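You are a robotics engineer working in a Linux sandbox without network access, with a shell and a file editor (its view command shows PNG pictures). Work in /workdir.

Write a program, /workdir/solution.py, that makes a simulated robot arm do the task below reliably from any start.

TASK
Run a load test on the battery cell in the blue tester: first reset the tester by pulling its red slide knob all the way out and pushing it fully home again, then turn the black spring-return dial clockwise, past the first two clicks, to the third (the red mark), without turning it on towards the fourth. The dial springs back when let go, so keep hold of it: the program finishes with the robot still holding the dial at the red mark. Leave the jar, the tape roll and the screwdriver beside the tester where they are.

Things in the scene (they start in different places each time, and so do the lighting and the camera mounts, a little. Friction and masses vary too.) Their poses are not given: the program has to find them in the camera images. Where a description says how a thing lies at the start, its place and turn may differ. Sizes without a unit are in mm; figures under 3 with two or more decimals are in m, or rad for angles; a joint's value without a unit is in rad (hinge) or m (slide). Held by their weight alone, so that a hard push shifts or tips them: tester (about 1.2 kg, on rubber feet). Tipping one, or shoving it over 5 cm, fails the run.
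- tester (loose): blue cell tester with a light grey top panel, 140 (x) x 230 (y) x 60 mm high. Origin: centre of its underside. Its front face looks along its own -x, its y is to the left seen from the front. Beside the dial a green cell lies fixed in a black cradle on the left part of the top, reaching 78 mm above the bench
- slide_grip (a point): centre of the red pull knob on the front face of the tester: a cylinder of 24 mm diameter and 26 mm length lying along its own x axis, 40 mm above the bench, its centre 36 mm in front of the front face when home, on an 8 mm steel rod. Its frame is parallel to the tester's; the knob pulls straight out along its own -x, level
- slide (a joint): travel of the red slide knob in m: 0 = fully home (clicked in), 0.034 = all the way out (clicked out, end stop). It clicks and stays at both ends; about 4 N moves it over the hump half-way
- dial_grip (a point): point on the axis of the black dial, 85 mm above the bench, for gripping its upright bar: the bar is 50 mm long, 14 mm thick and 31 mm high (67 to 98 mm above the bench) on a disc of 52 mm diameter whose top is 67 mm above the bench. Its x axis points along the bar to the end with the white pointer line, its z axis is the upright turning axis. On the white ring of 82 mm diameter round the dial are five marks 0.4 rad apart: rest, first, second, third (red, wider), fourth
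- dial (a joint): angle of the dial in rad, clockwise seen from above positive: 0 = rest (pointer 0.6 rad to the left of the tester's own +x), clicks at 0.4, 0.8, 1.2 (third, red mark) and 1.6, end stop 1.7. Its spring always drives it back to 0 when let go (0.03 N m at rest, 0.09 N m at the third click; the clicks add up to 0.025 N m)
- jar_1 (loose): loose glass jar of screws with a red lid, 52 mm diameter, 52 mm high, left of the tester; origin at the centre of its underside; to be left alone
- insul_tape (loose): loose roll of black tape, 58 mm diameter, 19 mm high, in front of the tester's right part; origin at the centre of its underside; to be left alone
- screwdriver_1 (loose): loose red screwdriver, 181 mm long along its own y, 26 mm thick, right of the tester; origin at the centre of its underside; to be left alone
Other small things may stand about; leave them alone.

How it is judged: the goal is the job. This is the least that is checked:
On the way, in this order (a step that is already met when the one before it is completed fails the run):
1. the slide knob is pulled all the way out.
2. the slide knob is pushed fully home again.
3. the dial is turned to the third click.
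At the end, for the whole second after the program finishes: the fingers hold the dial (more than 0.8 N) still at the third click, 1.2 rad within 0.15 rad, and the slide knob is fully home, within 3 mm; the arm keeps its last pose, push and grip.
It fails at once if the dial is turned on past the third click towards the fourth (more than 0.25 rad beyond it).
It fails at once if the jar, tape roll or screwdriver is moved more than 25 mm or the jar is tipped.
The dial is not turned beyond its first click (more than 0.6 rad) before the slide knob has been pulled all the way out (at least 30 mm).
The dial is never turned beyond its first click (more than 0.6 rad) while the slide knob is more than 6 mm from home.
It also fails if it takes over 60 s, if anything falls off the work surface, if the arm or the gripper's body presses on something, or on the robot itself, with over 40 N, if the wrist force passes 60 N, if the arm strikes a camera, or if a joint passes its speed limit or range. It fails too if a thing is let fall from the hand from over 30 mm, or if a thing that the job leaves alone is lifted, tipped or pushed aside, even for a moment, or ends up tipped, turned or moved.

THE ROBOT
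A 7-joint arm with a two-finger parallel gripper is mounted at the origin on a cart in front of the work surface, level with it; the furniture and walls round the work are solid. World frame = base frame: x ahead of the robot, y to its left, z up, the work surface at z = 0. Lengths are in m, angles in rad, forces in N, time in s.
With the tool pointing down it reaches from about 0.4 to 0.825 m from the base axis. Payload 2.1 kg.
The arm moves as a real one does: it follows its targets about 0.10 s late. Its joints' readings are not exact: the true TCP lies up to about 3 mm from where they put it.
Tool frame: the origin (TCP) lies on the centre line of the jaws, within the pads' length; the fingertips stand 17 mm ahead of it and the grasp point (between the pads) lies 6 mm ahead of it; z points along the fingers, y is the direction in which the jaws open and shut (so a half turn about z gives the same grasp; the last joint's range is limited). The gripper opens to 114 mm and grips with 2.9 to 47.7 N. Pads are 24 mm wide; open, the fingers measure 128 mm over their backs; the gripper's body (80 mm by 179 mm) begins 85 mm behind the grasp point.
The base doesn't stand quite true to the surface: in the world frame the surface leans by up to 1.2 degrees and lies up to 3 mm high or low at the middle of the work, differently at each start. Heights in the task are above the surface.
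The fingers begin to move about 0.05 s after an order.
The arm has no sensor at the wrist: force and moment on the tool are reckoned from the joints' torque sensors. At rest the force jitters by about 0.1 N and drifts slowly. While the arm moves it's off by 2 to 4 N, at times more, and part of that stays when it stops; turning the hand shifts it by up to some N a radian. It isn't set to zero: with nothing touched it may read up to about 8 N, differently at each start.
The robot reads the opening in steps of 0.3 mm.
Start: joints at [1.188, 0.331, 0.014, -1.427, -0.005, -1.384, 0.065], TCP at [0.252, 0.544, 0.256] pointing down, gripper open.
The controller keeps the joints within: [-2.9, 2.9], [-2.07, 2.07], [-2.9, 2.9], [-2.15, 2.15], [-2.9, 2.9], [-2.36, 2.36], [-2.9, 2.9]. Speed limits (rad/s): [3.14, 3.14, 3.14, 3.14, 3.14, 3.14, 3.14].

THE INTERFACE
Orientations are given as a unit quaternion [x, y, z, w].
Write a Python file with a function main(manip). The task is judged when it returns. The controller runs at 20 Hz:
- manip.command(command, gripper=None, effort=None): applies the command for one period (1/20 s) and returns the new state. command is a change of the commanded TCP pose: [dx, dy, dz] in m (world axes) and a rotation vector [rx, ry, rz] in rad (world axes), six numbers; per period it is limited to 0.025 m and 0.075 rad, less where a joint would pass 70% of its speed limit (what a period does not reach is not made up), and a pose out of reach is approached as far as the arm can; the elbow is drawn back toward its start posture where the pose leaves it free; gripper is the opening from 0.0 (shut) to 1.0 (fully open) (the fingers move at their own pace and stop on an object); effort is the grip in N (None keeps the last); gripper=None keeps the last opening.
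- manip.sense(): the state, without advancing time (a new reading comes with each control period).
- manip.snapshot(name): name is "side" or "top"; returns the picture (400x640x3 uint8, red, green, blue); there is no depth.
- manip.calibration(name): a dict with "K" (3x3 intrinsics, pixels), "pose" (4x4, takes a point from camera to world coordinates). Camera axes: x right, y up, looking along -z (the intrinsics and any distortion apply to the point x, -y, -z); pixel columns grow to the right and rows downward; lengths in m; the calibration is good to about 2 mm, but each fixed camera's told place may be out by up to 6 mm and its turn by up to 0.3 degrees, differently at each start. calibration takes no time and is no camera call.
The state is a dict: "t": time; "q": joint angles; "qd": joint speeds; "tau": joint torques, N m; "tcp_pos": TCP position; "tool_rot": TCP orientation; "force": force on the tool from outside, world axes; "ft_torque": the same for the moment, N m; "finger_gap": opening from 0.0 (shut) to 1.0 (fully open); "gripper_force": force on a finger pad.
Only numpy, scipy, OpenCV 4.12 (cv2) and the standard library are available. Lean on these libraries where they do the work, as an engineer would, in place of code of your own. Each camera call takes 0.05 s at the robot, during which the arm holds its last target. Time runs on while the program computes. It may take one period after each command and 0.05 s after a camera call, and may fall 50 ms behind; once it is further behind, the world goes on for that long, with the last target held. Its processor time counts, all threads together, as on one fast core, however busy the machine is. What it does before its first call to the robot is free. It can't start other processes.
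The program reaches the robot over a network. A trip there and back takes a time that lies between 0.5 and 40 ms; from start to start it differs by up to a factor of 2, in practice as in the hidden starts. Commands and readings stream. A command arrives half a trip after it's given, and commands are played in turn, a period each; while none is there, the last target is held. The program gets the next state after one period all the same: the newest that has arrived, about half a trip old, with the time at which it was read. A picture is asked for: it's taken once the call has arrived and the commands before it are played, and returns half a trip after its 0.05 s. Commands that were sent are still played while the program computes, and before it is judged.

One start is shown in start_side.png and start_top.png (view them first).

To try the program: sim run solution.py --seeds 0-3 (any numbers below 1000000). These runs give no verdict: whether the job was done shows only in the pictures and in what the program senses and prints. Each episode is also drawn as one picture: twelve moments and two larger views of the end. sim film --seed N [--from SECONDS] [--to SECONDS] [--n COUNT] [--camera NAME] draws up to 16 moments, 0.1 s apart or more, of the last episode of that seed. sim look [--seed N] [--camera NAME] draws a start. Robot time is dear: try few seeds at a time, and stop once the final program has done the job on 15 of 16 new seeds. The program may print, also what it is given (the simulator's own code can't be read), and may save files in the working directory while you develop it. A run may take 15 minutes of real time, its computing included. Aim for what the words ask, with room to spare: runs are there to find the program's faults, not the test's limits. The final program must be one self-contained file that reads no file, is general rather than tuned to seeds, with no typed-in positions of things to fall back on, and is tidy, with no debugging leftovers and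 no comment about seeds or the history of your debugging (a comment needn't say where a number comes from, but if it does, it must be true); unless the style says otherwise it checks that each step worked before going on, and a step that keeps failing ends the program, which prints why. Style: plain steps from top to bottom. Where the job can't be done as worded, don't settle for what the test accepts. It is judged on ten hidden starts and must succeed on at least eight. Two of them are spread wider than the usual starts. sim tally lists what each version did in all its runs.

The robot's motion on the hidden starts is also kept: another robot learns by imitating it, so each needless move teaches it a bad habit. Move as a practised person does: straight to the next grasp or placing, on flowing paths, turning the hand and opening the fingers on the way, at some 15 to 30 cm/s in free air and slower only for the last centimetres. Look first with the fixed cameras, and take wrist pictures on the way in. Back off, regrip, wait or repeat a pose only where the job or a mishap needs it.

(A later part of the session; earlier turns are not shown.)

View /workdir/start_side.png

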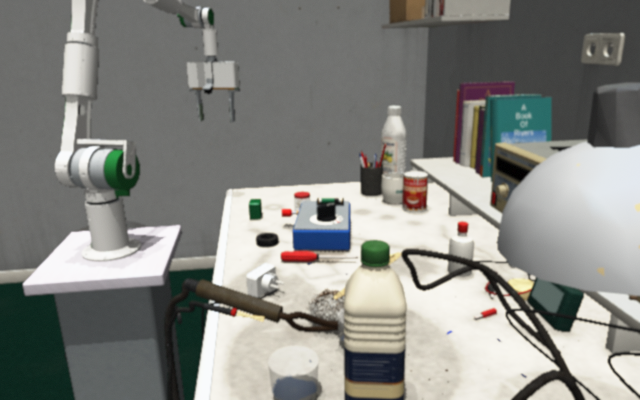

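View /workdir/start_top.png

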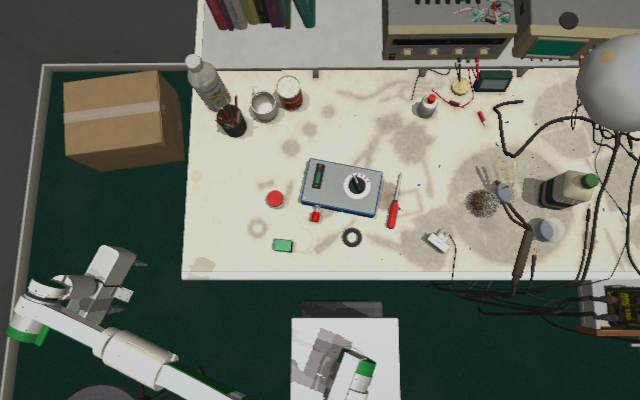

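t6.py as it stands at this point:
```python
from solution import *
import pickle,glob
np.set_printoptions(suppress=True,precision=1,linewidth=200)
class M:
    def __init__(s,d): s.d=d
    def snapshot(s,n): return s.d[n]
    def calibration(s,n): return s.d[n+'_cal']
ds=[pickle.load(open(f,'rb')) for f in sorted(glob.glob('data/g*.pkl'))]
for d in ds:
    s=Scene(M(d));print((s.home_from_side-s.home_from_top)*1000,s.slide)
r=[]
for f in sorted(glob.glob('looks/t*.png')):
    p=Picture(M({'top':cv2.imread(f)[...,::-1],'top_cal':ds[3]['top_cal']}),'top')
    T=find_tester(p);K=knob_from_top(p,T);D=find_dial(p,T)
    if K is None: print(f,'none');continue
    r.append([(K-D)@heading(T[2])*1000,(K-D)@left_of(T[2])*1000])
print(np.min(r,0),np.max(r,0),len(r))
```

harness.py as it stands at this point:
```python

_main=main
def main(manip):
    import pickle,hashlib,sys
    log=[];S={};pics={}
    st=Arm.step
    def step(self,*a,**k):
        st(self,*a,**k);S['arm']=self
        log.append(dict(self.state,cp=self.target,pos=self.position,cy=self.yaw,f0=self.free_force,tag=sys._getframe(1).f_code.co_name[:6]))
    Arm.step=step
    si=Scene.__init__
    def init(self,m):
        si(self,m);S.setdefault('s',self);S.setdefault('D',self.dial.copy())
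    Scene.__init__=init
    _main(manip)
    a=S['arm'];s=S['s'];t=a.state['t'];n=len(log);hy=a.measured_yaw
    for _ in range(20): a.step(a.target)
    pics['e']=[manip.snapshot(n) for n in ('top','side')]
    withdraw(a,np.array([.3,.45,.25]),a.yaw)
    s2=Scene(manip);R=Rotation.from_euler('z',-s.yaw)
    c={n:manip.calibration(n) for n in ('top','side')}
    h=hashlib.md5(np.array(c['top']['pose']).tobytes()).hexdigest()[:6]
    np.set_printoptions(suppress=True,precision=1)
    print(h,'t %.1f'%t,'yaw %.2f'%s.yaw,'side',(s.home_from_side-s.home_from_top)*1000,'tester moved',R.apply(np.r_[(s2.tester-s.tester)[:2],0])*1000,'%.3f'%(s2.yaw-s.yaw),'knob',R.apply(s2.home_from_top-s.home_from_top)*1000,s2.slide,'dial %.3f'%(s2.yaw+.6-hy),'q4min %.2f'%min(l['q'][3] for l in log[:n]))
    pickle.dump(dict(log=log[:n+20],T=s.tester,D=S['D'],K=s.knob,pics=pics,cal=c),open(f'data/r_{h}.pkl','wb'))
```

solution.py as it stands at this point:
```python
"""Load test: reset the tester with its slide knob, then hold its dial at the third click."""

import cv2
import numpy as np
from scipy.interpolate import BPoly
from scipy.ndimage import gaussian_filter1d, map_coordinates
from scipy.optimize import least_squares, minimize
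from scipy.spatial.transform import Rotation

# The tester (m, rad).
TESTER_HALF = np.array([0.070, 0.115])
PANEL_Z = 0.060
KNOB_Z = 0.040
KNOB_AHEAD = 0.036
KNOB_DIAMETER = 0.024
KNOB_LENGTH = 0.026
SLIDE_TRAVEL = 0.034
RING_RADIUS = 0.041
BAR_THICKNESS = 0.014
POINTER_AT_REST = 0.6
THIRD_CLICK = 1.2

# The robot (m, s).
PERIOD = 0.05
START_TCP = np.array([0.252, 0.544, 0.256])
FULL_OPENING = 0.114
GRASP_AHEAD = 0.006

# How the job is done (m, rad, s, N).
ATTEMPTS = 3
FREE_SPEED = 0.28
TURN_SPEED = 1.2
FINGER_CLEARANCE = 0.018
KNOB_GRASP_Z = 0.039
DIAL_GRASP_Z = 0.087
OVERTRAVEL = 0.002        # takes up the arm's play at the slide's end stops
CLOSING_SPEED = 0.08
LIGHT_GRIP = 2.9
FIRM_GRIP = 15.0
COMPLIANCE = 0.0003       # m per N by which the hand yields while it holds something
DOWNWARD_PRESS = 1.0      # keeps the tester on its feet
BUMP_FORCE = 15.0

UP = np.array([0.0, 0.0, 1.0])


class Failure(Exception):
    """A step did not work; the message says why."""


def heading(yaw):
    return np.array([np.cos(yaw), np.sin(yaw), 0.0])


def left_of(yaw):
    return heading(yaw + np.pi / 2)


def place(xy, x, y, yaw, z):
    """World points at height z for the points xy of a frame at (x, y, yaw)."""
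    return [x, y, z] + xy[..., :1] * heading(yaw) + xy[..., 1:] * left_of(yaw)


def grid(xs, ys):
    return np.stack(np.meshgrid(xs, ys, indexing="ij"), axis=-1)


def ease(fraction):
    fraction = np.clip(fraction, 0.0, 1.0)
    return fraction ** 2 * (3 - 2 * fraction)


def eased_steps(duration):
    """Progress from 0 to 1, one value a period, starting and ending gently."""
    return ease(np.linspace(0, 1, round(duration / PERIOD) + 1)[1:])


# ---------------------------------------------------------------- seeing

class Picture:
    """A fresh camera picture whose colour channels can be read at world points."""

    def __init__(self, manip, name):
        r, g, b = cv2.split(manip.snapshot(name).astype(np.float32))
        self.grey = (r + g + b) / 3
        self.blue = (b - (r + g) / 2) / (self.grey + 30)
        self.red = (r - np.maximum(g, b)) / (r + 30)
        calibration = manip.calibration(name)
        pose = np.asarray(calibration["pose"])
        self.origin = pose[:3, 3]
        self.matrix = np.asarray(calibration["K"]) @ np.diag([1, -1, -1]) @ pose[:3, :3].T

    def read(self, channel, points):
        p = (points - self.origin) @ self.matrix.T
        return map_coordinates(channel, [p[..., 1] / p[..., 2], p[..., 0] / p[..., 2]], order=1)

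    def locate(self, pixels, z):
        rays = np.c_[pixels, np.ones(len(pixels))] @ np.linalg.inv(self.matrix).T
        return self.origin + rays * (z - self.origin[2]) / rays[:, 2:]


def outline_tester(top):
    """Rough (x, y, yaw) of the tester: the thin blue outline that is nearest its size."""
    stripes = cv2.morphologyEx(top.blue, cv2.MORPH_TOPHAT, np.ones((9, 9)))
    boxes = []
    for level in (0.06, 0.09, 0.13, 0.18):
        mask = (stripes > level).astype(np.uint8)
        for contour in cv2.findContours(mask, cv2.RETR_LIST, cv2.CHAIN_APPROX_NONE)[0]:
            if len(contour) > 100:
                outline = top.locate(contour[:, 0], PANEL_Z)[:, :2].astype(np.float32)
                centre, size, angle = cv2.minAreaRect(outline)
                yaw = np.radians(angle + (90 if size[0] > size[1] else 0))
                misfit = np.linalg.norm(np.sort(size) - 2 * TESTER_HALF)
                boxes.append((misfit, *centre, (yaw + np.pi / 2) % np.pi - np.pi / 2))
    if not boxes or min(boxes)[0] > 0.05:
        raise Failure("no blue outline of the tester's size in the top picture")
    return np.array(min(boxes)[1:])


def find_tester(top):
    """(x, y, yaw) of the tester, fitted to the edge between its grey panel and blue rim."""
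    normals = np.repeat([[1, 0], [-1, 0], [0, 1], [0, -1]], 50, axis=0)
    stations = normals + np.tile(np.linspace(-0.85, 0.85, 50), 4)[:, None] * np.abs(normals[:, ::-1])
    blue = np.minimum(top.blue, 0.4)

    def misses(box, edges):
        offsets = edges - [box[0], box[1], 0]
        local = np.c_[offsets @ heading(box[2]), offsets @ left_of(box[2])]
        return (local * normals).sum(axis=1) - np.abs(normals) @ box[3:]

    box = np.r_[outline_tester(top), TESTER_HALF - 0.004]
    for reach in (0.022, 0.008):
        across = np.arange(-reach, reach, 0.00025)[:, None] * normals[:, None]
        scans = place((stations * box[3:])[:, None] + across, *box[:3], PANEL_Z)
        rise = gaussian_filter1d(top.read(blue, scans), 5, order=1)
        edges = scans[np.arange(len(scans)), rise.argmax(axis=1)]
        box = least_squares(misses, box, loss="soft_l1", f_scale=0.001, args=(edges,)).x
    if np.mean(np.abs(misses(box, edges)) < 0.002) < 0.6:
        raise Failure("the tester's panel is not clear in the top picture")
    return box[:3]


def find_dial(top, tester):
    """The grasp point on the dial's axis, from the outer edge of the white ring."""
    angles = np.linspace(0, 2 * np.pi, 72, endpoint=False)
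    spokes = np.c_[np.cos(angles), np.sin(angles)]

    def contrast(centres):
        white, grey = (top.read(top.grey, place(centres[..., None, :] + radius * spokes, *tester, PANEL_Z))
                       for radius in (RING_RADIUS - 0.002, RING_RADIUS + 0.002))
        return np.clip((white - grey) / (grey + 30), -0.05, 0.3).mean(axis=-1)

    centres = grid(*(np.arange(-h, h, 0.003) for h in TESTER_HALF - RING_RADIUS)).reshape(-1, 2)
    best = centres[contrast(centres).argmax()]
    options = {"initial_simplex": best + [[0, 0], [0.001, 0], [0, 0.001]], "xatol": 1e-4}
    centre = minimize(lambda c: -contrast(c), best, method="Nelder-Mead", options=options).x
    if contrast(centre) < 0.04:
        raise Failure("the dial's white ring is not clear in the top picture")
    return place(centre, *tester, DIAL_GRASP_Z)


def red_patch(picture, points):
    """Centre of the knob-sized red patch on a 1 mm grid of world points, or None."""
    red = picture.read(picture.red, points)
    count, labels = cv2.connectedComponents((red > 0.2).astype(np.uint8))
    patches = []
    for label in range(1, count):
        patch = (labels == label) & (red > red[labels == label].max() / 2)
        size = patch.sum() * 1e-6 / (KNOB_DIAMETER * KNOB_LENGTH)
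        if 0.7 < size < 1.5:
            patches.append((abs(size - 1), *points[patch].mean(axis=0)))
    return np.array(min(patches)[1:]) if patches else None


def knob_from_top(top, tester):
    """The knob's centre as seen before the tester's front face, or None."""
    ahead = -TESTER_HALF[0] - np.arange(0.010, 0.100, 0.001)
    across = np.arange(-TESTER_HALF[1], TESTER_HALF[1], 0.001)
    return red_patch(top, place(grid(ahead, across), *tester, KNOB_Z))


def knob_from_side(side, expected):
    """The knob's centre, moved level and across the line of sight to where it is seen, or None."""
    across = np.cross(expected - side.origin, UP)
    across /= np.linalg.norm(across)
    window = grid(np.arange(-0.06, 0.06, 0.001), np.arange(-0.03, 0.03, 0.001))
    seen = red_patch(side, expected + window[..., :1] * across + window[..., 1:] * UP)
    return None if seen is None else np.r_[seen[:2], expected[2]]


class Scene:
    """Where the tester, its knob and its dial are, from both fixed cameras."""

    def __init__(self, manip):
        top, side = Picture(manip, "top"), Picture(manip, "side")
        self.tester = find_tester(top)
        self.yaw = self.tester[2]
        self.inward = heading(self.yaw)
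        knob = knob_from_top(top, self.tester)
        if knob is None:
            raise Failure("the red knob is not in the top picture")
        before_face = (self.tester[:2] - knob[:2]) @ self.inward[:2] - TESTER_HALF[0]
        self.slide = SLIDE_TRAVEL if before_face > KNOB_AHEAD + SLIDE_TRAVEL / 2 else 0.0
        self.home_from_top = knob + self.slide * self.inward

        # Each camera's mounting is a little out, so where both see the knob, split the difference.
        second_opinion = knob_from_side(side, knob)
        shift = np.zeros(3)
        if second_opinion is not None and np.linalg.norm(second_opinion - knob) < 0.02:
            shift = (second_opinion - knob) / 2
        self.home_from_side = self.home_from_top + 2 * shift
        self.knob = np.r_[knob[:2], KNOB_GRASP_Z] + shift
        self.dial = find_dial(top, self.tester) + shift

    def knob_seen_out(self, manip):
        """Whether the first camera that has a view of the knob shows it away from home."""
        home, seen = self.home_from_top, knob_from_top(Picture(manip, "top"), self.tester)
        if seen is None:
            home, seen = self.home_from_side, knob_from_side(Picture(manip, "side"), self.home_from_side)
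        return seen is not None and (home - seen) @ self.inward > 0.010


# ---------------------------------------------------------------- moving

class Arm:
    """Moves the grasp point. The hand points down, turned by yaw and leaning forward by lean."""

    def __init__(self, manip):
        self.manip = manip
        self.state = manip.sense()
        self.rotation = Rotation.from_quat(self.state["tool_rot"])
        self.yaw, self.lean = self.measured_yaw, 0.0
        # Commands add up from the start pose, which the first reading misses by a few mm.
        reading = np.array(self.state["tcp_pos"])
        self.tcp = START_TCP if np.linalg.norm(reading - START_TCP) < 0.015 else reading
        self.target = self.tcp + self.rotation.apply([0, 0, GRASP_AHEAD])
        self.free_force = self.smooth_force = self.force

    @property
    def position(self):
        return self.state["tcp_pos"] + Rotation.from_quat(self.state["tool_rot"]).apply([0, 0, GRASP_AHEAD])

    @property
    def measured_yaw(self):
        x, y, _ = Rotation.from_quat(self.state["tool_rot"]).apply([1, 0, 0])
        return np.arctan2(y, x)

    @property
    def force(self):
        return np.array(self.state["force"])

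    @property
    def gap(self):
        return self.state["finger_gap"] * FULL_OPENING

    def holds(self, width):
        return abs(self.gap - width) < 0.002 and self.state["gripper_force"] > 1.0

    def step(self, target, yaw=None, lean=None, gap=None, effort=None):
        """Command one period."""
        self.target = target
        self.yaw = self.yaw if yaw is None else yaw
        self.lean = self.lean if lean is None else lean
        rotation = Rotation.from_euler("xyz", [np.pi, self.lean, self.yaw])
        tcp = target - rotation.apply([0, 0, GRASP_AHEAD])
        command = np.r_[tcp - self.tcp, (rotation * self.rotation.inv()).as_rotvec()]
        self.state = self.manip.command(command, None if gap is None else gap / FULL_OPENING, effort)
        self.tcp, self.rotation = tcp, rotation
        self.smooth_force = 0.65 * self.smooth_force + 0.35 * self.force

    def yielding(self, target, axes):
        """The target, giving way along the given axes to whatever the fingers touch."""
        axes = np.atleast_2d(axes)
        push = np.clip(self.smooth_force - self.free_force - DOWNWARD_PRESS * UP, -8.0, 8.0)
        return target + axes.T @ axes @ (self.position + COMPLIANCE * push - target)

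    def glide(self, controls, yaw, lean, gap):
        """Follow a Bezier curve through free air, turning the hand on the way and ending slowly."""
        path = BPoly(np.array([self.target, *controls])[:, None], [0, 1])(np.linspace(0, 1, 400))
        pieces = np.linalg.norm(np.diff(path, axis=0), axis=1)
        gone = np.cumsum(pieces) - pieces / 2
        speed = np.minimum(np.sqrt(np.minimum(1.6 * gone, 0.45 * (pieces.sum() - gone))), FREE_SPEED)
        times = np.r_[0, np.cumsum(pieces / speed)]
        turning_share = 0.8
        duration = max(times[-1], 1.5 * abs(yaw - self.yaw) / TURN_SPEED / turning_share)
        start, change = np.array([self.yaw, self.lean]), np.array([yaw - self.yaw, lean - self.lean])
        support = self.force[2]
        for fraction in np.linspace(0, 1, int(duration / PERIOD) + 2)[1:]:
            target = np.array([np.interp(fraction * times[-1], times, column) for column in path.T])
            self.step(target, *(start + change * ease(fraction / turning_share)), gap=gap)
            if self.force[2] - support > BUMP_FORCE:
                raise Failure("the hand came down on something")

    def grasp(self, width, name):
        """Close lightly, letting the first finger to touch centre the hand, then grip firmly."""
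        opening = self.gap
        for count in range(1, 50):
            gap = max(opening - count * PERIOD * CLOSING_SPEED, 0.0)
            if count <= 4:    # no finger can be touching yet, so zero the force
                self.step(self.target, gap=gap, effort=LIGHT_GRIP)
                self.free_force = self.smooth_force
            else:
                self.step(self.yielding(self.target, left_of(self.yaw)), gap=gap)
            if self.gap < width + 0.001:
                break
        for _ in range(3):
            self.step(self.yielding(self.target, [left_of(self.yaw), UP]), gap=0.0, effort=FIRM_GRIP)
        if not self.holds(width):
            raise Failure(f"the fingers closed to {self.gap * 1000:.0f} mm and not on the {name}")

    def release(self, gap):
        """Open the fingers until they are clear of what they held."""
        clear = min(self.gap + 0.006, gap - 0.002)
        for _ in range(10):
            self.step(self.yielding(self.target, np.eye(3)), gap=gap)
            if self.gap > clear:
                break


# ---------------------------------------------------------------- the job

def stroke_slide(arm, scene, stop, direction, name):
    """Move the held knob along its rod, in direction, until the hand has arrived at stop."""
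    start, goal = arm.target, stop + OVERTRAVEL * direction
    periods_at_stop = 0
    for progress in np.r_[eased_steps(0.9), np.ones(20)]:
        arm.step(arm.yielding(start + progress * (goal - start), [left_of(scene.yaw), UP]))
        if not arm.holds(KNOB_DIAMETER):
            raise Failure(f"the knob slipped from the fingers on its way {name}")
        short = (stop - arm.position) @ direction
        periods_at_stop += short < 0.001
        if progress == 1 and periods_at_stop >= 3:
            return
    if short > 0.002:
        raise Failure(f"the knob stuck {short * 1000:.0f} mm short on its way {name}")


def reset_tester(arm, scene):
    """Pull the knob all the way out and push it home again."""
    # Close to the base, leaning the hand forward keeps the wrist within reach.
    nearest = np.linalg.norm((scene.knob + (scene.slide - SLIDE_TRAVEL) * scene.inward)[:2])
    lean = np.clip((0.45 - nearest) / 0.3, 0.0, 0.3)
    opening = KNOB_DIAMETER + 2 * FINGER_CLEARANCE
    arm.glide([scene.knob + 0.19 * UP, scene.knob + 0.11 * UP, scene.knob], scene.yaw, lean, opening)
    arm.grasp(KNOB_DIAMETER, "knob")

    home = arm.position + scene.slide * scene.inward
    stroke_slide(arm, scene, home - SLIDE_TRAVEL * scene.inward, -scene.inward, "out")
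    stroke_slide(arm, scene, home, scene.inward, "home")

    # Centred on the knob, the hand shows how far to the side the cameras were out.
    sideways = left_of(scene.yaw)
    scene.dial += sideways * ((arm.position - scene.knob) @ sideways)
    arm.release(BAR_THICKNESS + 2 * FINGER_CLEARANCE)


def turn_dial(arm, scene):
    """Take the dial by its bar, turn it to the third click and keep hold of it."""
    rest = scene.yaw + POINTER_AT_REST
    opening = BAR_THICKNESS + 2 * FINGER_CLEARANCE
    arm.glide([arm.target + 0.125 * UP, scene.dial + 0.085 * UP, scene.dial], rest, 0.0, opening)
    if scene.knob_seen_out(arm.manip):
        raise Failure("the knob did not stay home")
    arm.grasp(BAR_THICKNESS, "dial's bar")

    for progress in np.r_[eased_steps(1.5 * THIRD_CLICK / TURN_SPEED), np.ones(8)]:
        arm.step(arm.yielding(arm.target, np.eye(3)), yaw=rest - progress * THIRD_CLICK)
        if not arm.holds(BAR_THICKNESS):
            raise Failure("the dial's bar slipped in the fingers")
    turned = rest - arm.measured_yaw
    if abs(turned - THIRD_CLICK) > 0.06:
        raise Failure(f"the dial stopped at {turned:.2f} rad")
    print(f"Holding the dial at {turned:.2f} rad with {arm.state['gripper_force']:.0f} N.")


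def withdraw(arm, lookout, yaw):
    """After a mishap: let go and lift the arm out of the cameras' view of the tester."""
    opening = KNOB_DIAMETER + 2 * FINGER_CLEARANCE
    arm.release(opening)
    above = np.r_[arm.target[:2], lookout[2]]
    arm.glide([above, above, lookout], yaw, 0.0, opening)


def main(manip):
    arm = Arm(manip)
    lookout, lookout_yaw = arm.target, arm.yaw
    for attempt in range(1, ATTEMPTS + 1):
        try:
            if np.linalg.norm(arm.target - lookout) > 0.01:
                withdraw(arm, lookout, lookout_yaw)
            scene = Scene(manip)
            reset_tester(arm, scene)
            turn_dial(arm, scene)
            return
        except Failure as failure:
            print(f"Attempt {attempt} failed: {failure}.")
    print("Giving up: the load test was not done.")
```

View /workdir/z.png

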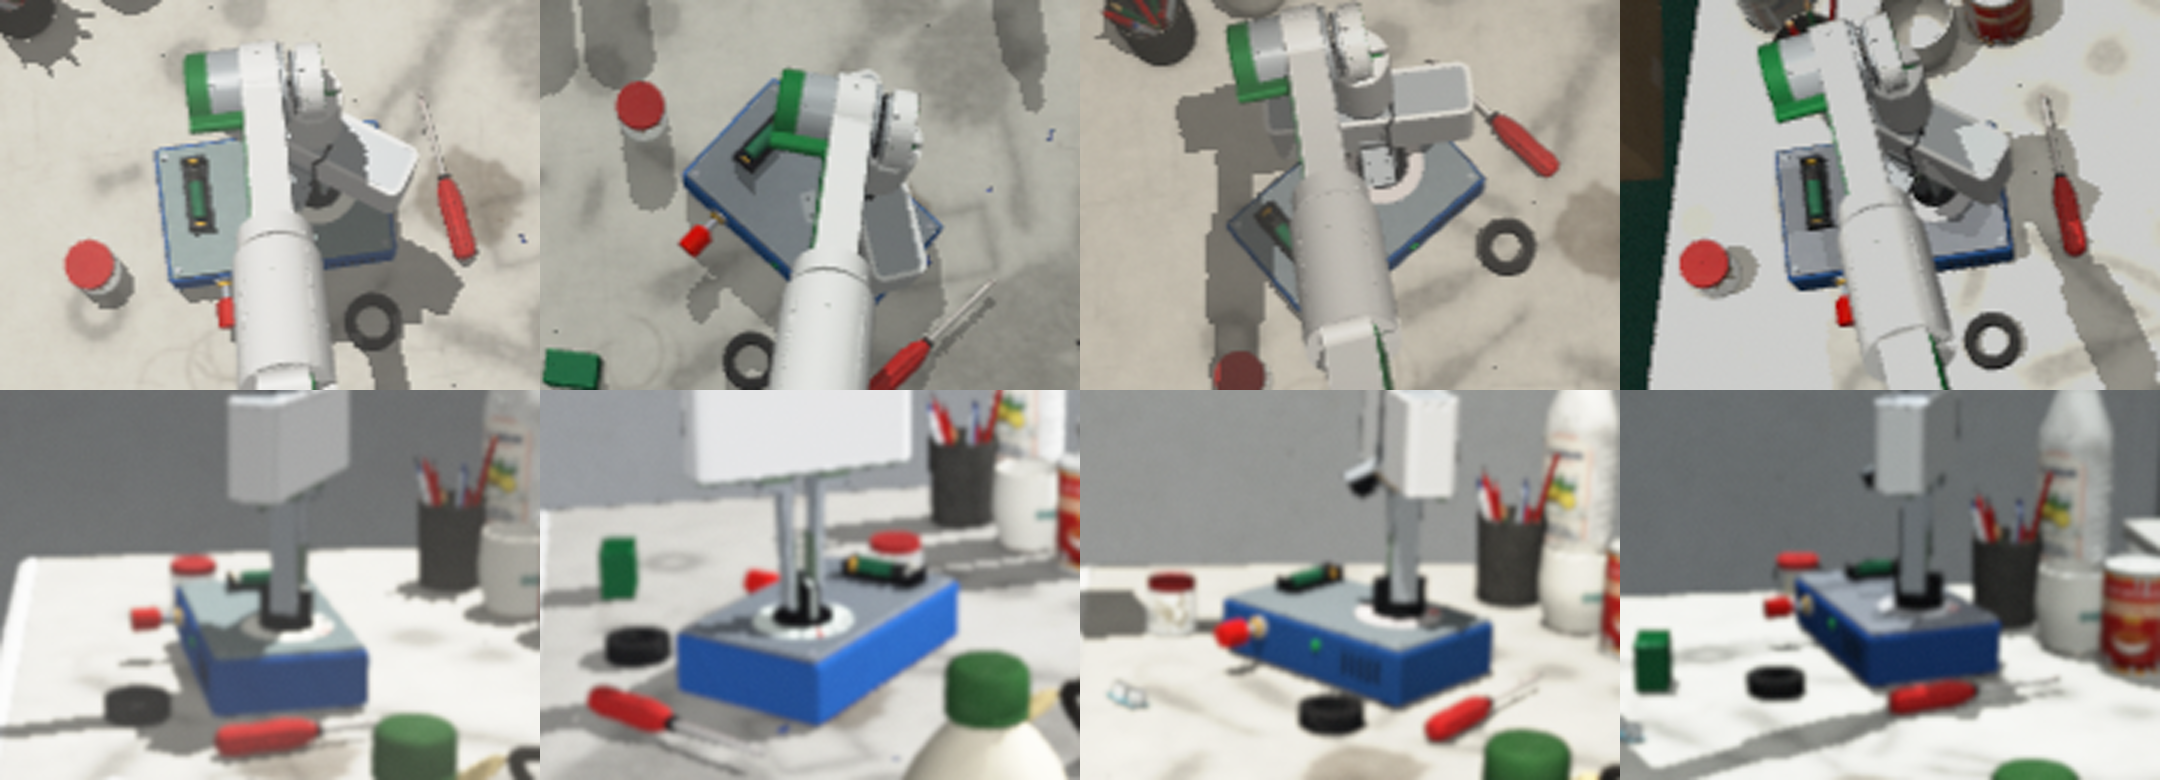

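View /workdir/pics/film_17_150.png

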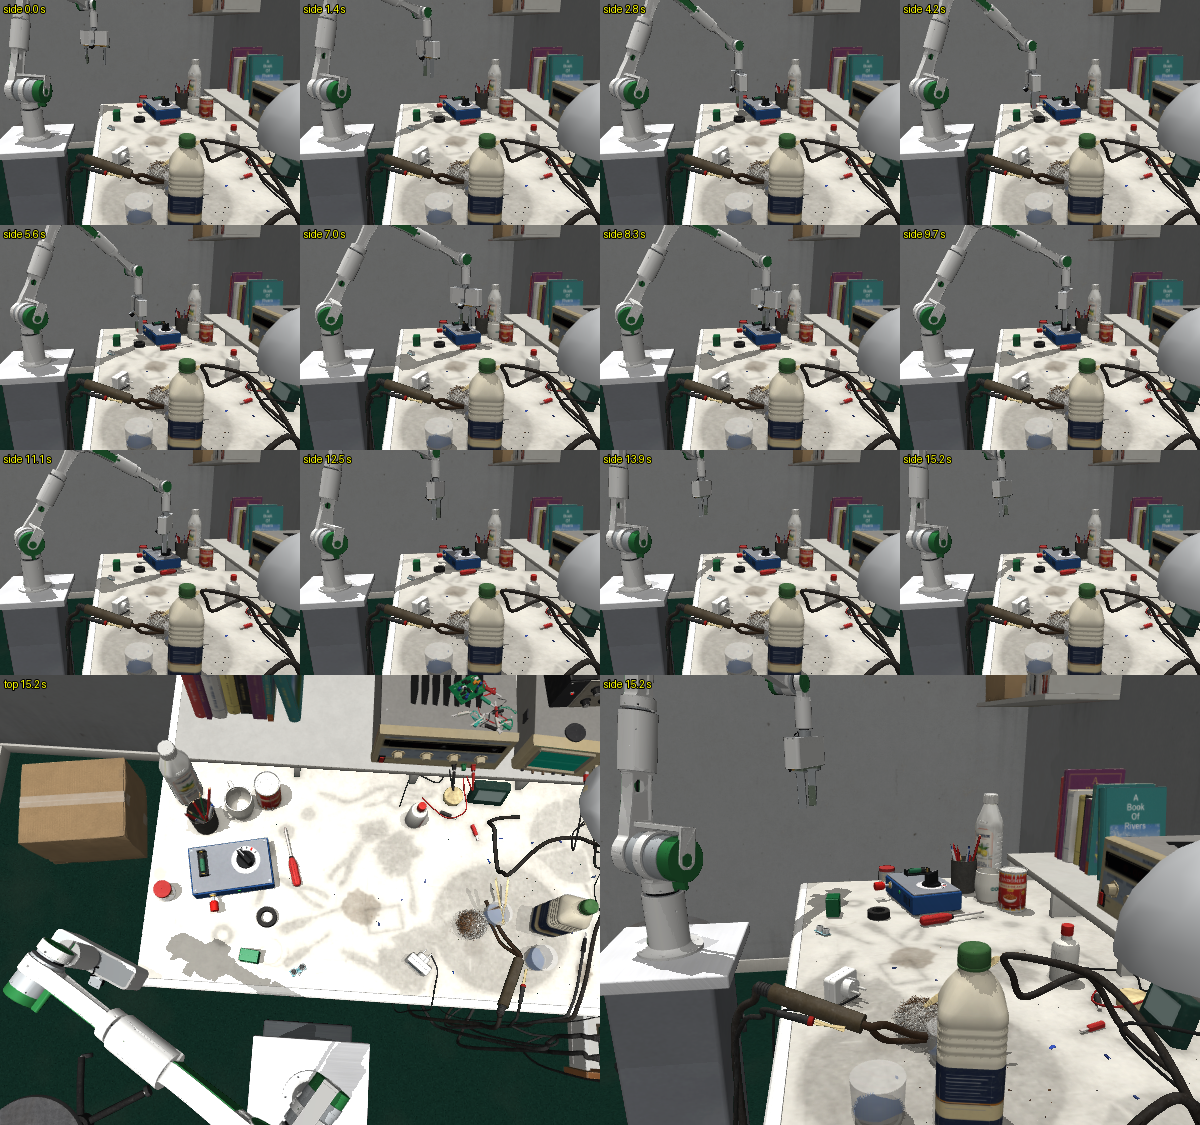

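```bash
cd /workdir; python3 - <<'E'
s=open('solution.py').read()
def rep(a,b):
    global s
    assert a in s,a
    s=s.replace(a,b)
a=s.index("def red_patch");b=s.index("# ---------------------------------------------------------------- moving")
s=s[:a]+'''def find_knob(picture, points, least_share):
    """Centre of the knob-sized red patch within a 1 mm grid of world points, or None."""
    red = picture.read(picture.red, points)
    count, labels = cv2.connectedComponents((red > RED).astype(np.uint8))
    patches = []
    for label in range(1, count):
        patch = (labels == label) & (red > red[labels == label].max() / 2)
        share = patch.sum() * 1e-6 / (KNOB_DIAMETER * KNOB_LENGTH)
        whole = patch[1:-1, 1:-1].sum() == patch.sum()
        if whole and least_share < share < 1.45:
            patches.append((abs(share - 1), *points[patch].mean(axis=0)))
    return np.array(min(patches)[1:]) if patches else None


def knob_from_top(top, tester):
    """The knob's centre, sought all along the tester's front face."""
    ahead = -TESTER_HALF[0] - np.arange(0.010, 0.100, 0.001)
    across = np.arange(-TESTER_HALF[1], TESTER_HALF[1], 0.001)
    knob = find_knob(top, place(grid(ahead, across), *tester, KNOB_Z), least_share=0.35)
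    if knob is None:
        raise Failure("the red knob is not in the top picture")
    return knob


def knob_from_side(side, expected):
    """The knob's centre as the side camera has it; the expected one if its view is not clear."""
    across = np.cross(expected - side.origin, UP)
    across /= np.linalg.norm(across)
    window = grid(np.arange(-0.034, 0.035, 0.001), np.arange(-0.030, 0.031, 0.001))
    knob = find_knob(side, expected + window[..., :1] * across + window[..., 1:] * UP, least_share=0.7)
    return expected if knob is None else knob


class Scene:
    """Where the tester, its knob and its dial are, from both fixed cameras."""

    def __init__(self, manip):
        top, side = Picture(manip, "top"), Picture(manip, "side")
        self.tester = find_tester(top)
        self.yaw = self.tester[2]
        self.inward = heading(self.yaw)
        knob = knob_from_top(top, self.tester)
        seen = {"top": knob, "side": knob_from_side(side, knob)}
        before_face = (self.tester[:2] - knob[:2]) @ self.inward[:2] - TESTER_HALF[0]
        self.slide = SLIDE_TRAVEL if before_face > KNOB_AHEAD + SLIDE_TRAVEL / 2 else 0.0
        self.home_in = {camera: point + self.slide * self.inward for camera, point in seen.items()}

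        # Each camera's mounting is a little out, so split the difference between them.
        shift = (seen["side"] - seen["top"]) * [0.5, 0.5, 0.0]
        self.knob = knob + shift
        self.dial = find_dial(top, self.tester) + shift

    def knob_seen_out(self, manip):
        """Whether the first camera with a view of the knob shows it out and not home."""
        for camera, home in self.home_in.items():
            picture = Picture(manip, camera)
            at_home, out = picture.read(picture.red, np.array([home, home - SLIDE_TRAVEL * self.inward])) > RED
            if at_home or out:
                return not at_home
        return False


'''+s[b:]
rep("KNOB_GRASP_Z = 0.039\n","")
rep("BUMP_FORCE = 15.0\n","BUMP_FORCE = 15.0\nRED = 0.2                 # least redness of the knob in a picture\n")
rep("""    turned = rest - arm.measured_yaw
""","""    arm.step(arm.position)    # rest where the dial is, so that no push builds up
    turned = rest - arm.measured_yaw
""")
rep("np.ones(8)]","np.ones(6)]")
open('solution.py','w').write(s)
E
sed -i "s/s\.home_from_side/s.home_in['side']/g; s/s\.home_from_top/s.home_in['top']/g; s/s2\.home_from_top/s2.home_in['top']/g" t6.py harness.py; python3 t6.py
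cat > fault.py <<'E'

_S=Scene.__init__;_n=[0]
def _init(self,m):
    _S(self,m);_n[0]+=1
    print('look',_n[0],'slide',self.slide,'knob ahead of face mm',1000*((self.tester[:2]-self.home_in['top'][:2])@self.inward[:2]-.07+self.slide))
    if _n[0]==1: self.knob=self.knob-0.04*self.inward
Scene.__init__=_init
_st=stroke_slide
def stroke_slide(arm,scene,stop,d,name):
    if _n[0]==2 and name=='home': return
    _st(arm,scene,stop,d,name)
E
cat solution.py fault.py harness.py > exp.py; sim run exp.py --seeds 127
```

```text
[-6.1  1.1  2.1] 0.0
[ 9.4 -0.7 -4.8] 0.0
[-7.1  1.2  4.8] 0.0
[ 4.3 -0.6 -4. ] 0.0
[0. 0. 0.] 0.0
[ 2.4 -0.2  3.7] 0.0
[ 2.7 -0.2  7.3] 0.0
[-7.2  0.6  4. ] 0.0
[-117.5  103.6] [-112.1  107.1] 60
seed 127: ran (36.8 s, 0.06 s of it while the program computed)
  peaks (forces smoothed over 0.04 s; joint_speed as a share of its limit): {'wrist_N': 7.5, 'joint_speed': 0.36}
  printed:
    look 1 slide 0.0 knob ahead of face mm 34.07188498402565
    Attempt 1 failed: the fingers closed to 9 mm and not on the knob.
    look 2 slide 0.0 knob ahead of face mm 34.105431309904
    Attempt 2 failed: the knob did not stay home.
    look 3 slide 0.034 knob ahead of face mm 67.96129032258081
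    Holding the dial at 1.20 rad with 15 N.
    look 4 slide 0.0 knob ahead of face mm 34.06688417618287
    370551 t 30.5 yaw 0.53 side [ 0.1 -0.   0.1] tester moved [-0.5  0.8  0. ] -0.009 knob [0.1 1.7 0. ] 0.0 dial 1.194 q4min -2.03
seed 127 drawn, picture: /workdir/pics/film_18_127.png
1 run
```

```bash
cd /workdir; sed -n '225,420p' solution.py; python3 -m pyflakes solution.py 2>/dev/null; sim run solution.py --seeds 2000-2007
```

```text

class Arm:
    """Moves the grasp point. The hand points down, turned by yaw and leaning forward by lean."""

    def __init__(self, manip):
        self.manip = manip
        self.state = manip.sense()
        self.rotation = Rotation.from_quat(self.state["tool_rot"])
        self.yaw, self.lean = self.measured_yaw, 0.0
        # Commands add up from the start pose, which the first reading misses by a few mm.
        reading = np.array(self.state["tcp_pos"])
        self.tcp = START_TCP if np.linalg.norm(reading - START_TCP) < 0.015 else reading
        self.target = self.tcp + self.rotation.apply([0, 0, GRASP_AHEAD])
        self.free_force = self.smooth_force = self.force

    @property
    def position(self):
        return self.state["tcp_pos"] + Rotation.from_quat(self.state["tool_rot"]).apply([0, 0, GRASP_AHEAD])

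    @property
    def measured_yaw(self):
        x, y, _ = Rotation.from_quat(self.state["tool_rot"]).apply([1, 0, 0])
        return np.arctan2(y, x)

    @property
    def force(self):
        return np.array(self.state["force"])

    @property
    def gap(self):
        return self.state["finger_gap"] * FULL_OPENING

    def holds(self, width):
        return abs(self.gap - width) < 0.002 and self.state["gripper_force"] > 1.0

    def step(self, target, yaw=None, lean=None, gap=None, effort=None):
        """Command one period."""
        self.target = target
        self.yaw = self.yaw if yaw is None else yaw
        self.lean = self.lean if lean is None else lean
        rotation = Rotation.from_euler("xyz", [np.pi, self.lean, self.yaw])
        tcp = target - rotation.apply([0, 0, GRASP_AHEAD])
        command = np.r_[tcp - self.tcp, (rotation * self.rotation.inv()).as_rotvec()]
        self.state = self.manip.command(command, None if gap is None else gap / FULL_OPENING, effort)
        self.tcp, self.rotation = tcp, rotation
        self.smooth_force = 0.65 * self.smooth_force + 0.35 * self.force

    def yielding(self, target, axes):
        """The target, giving way along the given axes to whatever the fingers touch."""
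        axes = np.atleast_2d(axes)
        push = np.clip(self.smooth_force - self.free_force - DOWNWARD_PRESS * UP, -8.0, 8.0)
        return target + axes.T @ axes @ (self.position + COMPLIANCE * push - target)

    def glide(self, controls, yaw, lean, gap):
        """Follow a Bezier curve through free air, turning the hand on the way and ending slowly."""
        path = BPoly(np.array([self.target, *controls])[:, None], [0, 1])(np.linspace(0, 1, 400))
        pieces = np.linalg.norm(np.diff(path, axis=0), axis=1)
        gone = np.cumsum(pieces) - pieces / 2
        speed = np.minimum(np.sqrt(np.minimum(1.6 * gone, 0.45 * (pieces.sum() - gone))), FREE_SPEED)
        times = np.r_[0, np.cumsum(pieces / speed)]
        turning_share = 0.8
        duration = max(times[-1], 1.5 * abs(yaw - self.yaw) / TURN_SPEED / turning_share)
        start, change = np.array([self.yaw, self.lean]), np.array([yaw - self.yaw, lean - self.lean])
        support = self.force[2]
        for fraction in np.linspace(0, 1, int(duration / PERIOD) + 2)[1:]:
            target = np.array([np.interp(fraction * times[-1], times, column) for column in path.T])
            self.step(target, *(start + change * ease(fraction / turning_share)), gap=gap)
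            if self.force[2] - support > BUMP_FORCE:
                raise Failure("the hand came down on something")

    def grasp(self, width, name):
        """Close lightly, letting the first finger to touch centre the hand, then grip firmly."""
        opening = self.gap
        for count in range(1, 50):
            gap = max(opening - count * PERIOD * CLOSING_SPEED, 0.0)
            if count <= 4:    # no finger can be touching yet, so zero the force
                self.step(self.target, gap=gap, effort=LIGHT_GRIP)
                self.free_force = self.smooth_force
            else:
                self.step(self.yielding(self.target, left_of(self.yaw)), gap=gap)
            if self.gap < width + 0.001:
                break
        for _ in range(3):
            self.step(self.yielding(self.target, [left_of(self.yaw), UP]), gap=0.0, effort=FIRM_GRIP)
        if not self.holds(width):
            raise Failure(f"the fingers closed to {self.gap * 1000:.0f} mm and not on the {name}")

    def release(self, gap):
        """Open the fingers until they are clear of what they held."""
        clear = min(self.gap + 0.006, gap - 0.002)
        for _ in range(10):
            self.step(self.yielding(self.target, np.eye(3)), gap=gap)
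            if self.gap > clear:
                break


# ---------------------------------------------------------------- the job

def stroke_slide(arm, scene, stop, direction, name):
    """Move the held knob along its rod, in direction, until the hand has arrived at stop."""
    start, goal = arm.target, stop + OVERTRAVEL * direction
    periods_at_stop = 0
    for progress in np.r_[eased_steps(0.9), np.ones(20)]:
        arm.step(arm.yielding(start + progress * (goal - start), [left_of(scene.yaw), UP]))
        if not arm.holds(KNOB_DIAMETER):
            raise Failure(f"the knob slipped from the fingers on its way {name}")
        short = (stop - arm.position) @ direction
        periods_at_stop += short < 0.001
        if progress == 1 and periods_at_stop >= 3:
            return
    if short > 0.002:
        raise Failure(f"the knob stuck {short * 1000:.0f} mm short on its way {name}")


def reset_tester(arm, scene):
    """Pull the knob all the way out and push it home again."""
    # Close to the base, leaning the hand forward keeps the wrist within reach.
    nearest = np.linalg.norm((scene.knob + (scene.slide - SLIDE_TRAVEL) * scene.inward)[:2])
    lean = np.clip((0.45 - nearest) / 0.3, 0.0, 0.3)
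    opening = KNOB_DIAMETER + 2 * FINGER_CLEARANCE
    arm.glide([scene.knob + 0.19 * UP, scene.knob + 0.11 * UP, scene.knob], scene.yaw, lean, opening)
    arm.grasp(KNOB_DIAMETER, "knob")

    home = arm.position + scene.slide * scene.inward
    stroke_slide(arm, scene, home - SLIDE_TRAVEL * scene.inward, -scene.inward, "out")
    stroke_slide(arm, scene, home, scene.inward, "home")

    # Centred on the knob, the hand shows how far to the side the cameras were out.
    sideways = left_of(scene.yaw)
    scene.dial += sideways * ((arm.position - scene.knob) @ sideways)
    arm.release(BAR_THICKNESS + 2 * FINGER_CLEARANCE)


def turn_dial(arm, scene):
    """Take the dial by its bar, turn it to the third click and keep hold of it."""
    rest = scene.yaw + POINTER_AT_REST
    opening = BAR_THICKNESS + 2 * FINGER_CLEARANCE
    arm.glide([arm.target + 0.125 * UP, scene.dial + 0.085 * UP, scene.dial], rest, 0.0, opening)
    if scene.knob_seen_out(arm.manip):
        raise Failure("the knob did not stay home")
    arm.grasp(BAR_THICKNESS, "dial's bar")

    for progress in np.r_[eased_steps(1.5 * THIRD_CLICK / TURN_SPEED), np.ones(6)]:
        arm.step(arm.yielding(arm.target, np.eye(3)), yaw=rest - progress * THIRD_CLICK)
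        if not arm.holds(BAR_THICKNESS):
            raise Failure("the dial's bar slipped in the fingers")
    arm.step(arm.position)    # rest where the dial is, so that no push builds up
    turned = rest - arm.measured_yaw
    if abs(turned - THIRD_CLICK) > 0.06:
        raise Failure(f"the dial stopped at {turned:.2f} rad")
    print(f"Holding the dial at {turned:.2f} rad with {arm.state['gripper_force']:.0f} N.")


def withdraw(arm, lookout, yaw):
    """After a mishap: let go and lift the arm out of the cameras' view of the tester."""
    opening = KNOB_DIAMETER + 2 * FINGER_CLEARANCE
    arm.release(opening)
    above = np.r_[arm.target[:2], lookout[2]]
    arm.glide([above, above, lookout], yaw, 0.0, opening)


def main(manip):
    arm = Arm(manip)
    lookout, lookout_yaw = arm.target, arm.yaw
    for attempt in range(1, ATTEMPTS + 1):
        try:
            if np.linalg.norm(arm.target - lookout) > 0.01:
                withdraw(arm, lookout, lookout_yaw)
            scene = Scene(manip)
            reset_tester(arm, scene)
            turn_dial(arm, scene)
            return
        except Failure as failure:
            print(f"Attempt {attempt} failed: {failure}.")
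    print("Giving up: the load test was not done.")
seed 2000: ran (11.85 s)
  peaks (forces smoothed over 0.04 s; joint_speed as a share of its limit): {'wrist_N': 8.9, 'joint_speed': 0.35}
  printed:
    Holding the dial at 1.20 rad with 15 N.
seed 2001: ran (11.7 s)
  peaks (forces smoothed over 0.04 s; joint_speed as a share of its limit): {'wrist_N': 10.59, 'joint_speed': 0.35}
  printed:
    Holding the dial at 1.20 rad with 15 N.
seed 2002: ran (11.16 s)
  peaks (forces smoothed over 0.04 s; joint_speed as a share of its limit): {'wrist_N': 9.6, 'joint_speed': 0.35}
  printed:
    Holding the dial at 1.20 rad with 15 N.
seed 2003: ran (11.78 s)
  peaks (forces smoothed over 0.04 s; joint_speed as a share of its limit): {'wrist_N': 8.28, 'joint_speed': 0.36}
  printed:
    Holding the dial at 1.20 rad with 15 N.
seed 2004: ran (12.07 s)
  peaks (forces smoothed over 0.04 s; joint_speed as a share of its limit): {'wrist_N': 8.95, 'joint_speed': 0.35}
  printed:
    Holding the dial at 1.20 rad with 15 N.
seed 2005: ran (11.72 s)
  peaks (forces smoothed over 0.04 s; joint_speed as a share of its limit): {'wrist_N': 8.4, 'joint_speed': 0.36}
  printed:
    Holding the dial at 1.20 rad with 15 N.
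seed 2006: ran (11.94 s)
  peaks (forces smoothed over 0.04 s; joint_speed as a share of its limit): {'wrist_N': 9.2, 'joint_speed': 0.35}
  printed:
    Holding the dial at 1.20 rad with 15 N.
seed 2007: ran (11.7 s)
  peaks (forces smoothed over 0.04 s; joint_speed as a share of its limit): {'wrist_N': 8.66, 'joint_speed': 0.35}
  printed:
    Holding the dial at 1.20 rad with 15 N.
seed 2000 drawn, picture: /workdir/pics/film_26_2000.png
seed 2001 drawn, picture: /workdir/pics/film_26_2001.png
seed 2002 drawn, picture: /workdir/pics/film_26_2002.png
seed 2003 drawn, picture: /workdir/pics/film_26_2003.png
seed 2004 drawn, picture: /workdir/pics/film_26_2004.png
seed 2005 drawn, picture: /workdir/pics/film_26_2005.png
seed 2006 drawn, picture: /workdir/pics/film_26_2006.png
seed 2007 drawn, picture: /workdir/pics/film_26_2007.png
8 run
```

```bash
cd /workdir; sim run solution.py --seeds 2008-2015 | grep -v drawn; sim tally; python3 -c "
import cv2,glob,numpy as np
f=sorted(glob.glob('pics/film_*_20[01]?.png'),key=lambda x:x[-8:]);print(len(f))
ims=[]
for x in f:
    z=cv2.imread(x);ims.append(cv2.resize(np.hstack([z[760:970,190:450],z[820:1030,830:1090]]),None,fx=1,fy=1))
cv2.imwrite('z.png',np.vstack([np.hstack(ims[i:i+4]) for i in range(0,16,4)]))"
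```

View /workdir/z.png

```text
seed 2008: ran (11.96 s)
  peaks (forces smoothed over 0.04 s; joint_speed as a share of its limit): {'wrist_N': 9.7, 'joint_speed': 0.38}
  printed:
    Holding the dial at 1.20 rad with 15 N.
seed 2009: ran (11.42 s)
  peaks (forces smoothed over 0.04 s; joint_speed as a share of its limit): {'wrist_N': 9.19, 'joint_speed': 0.36}
  printed:
    Holding the dial at 1.20 rad with 15 N.
seed 2010: ran (11.38 s)
  peaks (forces smoothed over 0.04 s; joint_speed as a share of its limit): {'wrist_N': 9.29, 'joint_speed': 0.36}
  printed:
    Holding the dial at 1.20 rad with 15 N.
seed 2011: ran (12.12 s)
  peaks (forces smoothed over 0.04 s; joint_speed as a share of its limit): {'wrist_N': 8.77, 'joint_speed': 0.36}
  printed:
    Holding the dial at 1.20 rad with 15 N.
seed 2012: ran (11.91 s)
  peaks (forces smoothed over 0.04 s; joint_speed as a share of its limit): {'wrist_N': 8.22, 'joint_speed': 0.37}
  printed:
    Holding the dial at 1.20 rad with 15 N.
seed 2013: ran (11.96 s)
  peaks (forces smoothed over 0.04 s; joint_speed as a share of its limit): {'wrist_N': 7.93, 'joint_speed': 0.36}
  printed:
    Holding the dial at 1.20 rad with 15 N.
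seed 2014: ran (11.52 s)
  peaks (forces smoothed over 0.04 s; joint_speed as a share of its limit): {'wrist_N': 8.76, 'joint_speed': 0.35}
  printed:
    Holding the dial at 1.20 rad with 15 N.
seed 2015: ran (11.94 s)
  peaks (forces smoothed over 0.04 s; joint_speed as a share of its limit): {'wrist_N': 8.23, 'joint_speed': 0.36}
  printed:
    Holding the dial at 1.20 rad with 15 N.
8 run
version 1, grab.py: 2 runs, on seeds 0-1; peak wrist force 0 N, highest fall 0 mm, largest shift of a thing to be left alone 0 mm
version 2, grab.py: 6 runs, on seeds 2-7; peak wrist force 0 N, highest fall 0 mm, largest shift of a thing to be left alone 0 mm
version 3, exp.py: 2 runs, on seeds 0-1; peak wrist force 11 N, highest fall 0 mm, largest shift of a thing to be left alone 0 mm
version 4, exp.py: 2 runs, on seeds 0-1; peak wrist force 10 N, highest fall 0 mm, largest shift of a thing to be left alone 0 mm
version 5, exp.py: 5 runs, on seeds 102,140,150-151,153; peak wrist force 9 N, highest fall 0 mm, largest shift of a thing to be left alone 0 mm
version 6, exp.py: 1 runs, on seeds 127; peak wrist force 8 N, highest fall 0 mm, largest shift of a thing to be left alone 0 mm
version 7, solution.py as it stands: 16 runs, on seeds 2000-2015; peak wrist force 11 N, highest fall 0 mm, largest shift of a thing to be left alone 0 mm
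16
```

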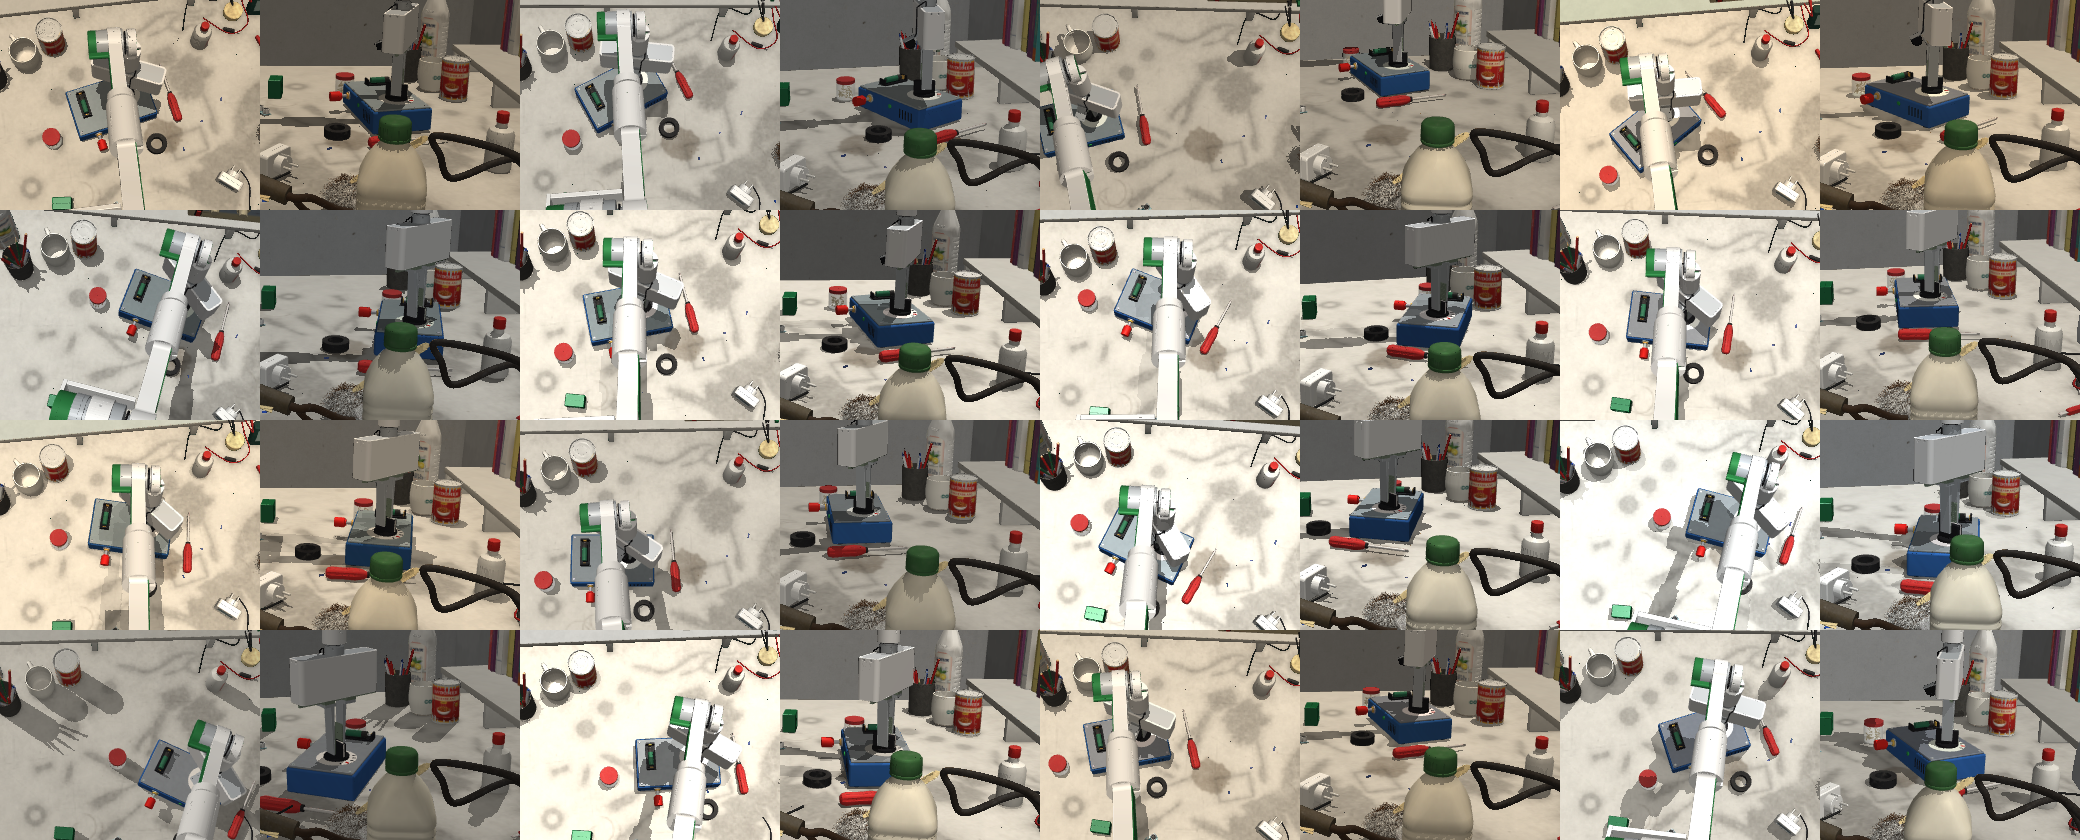

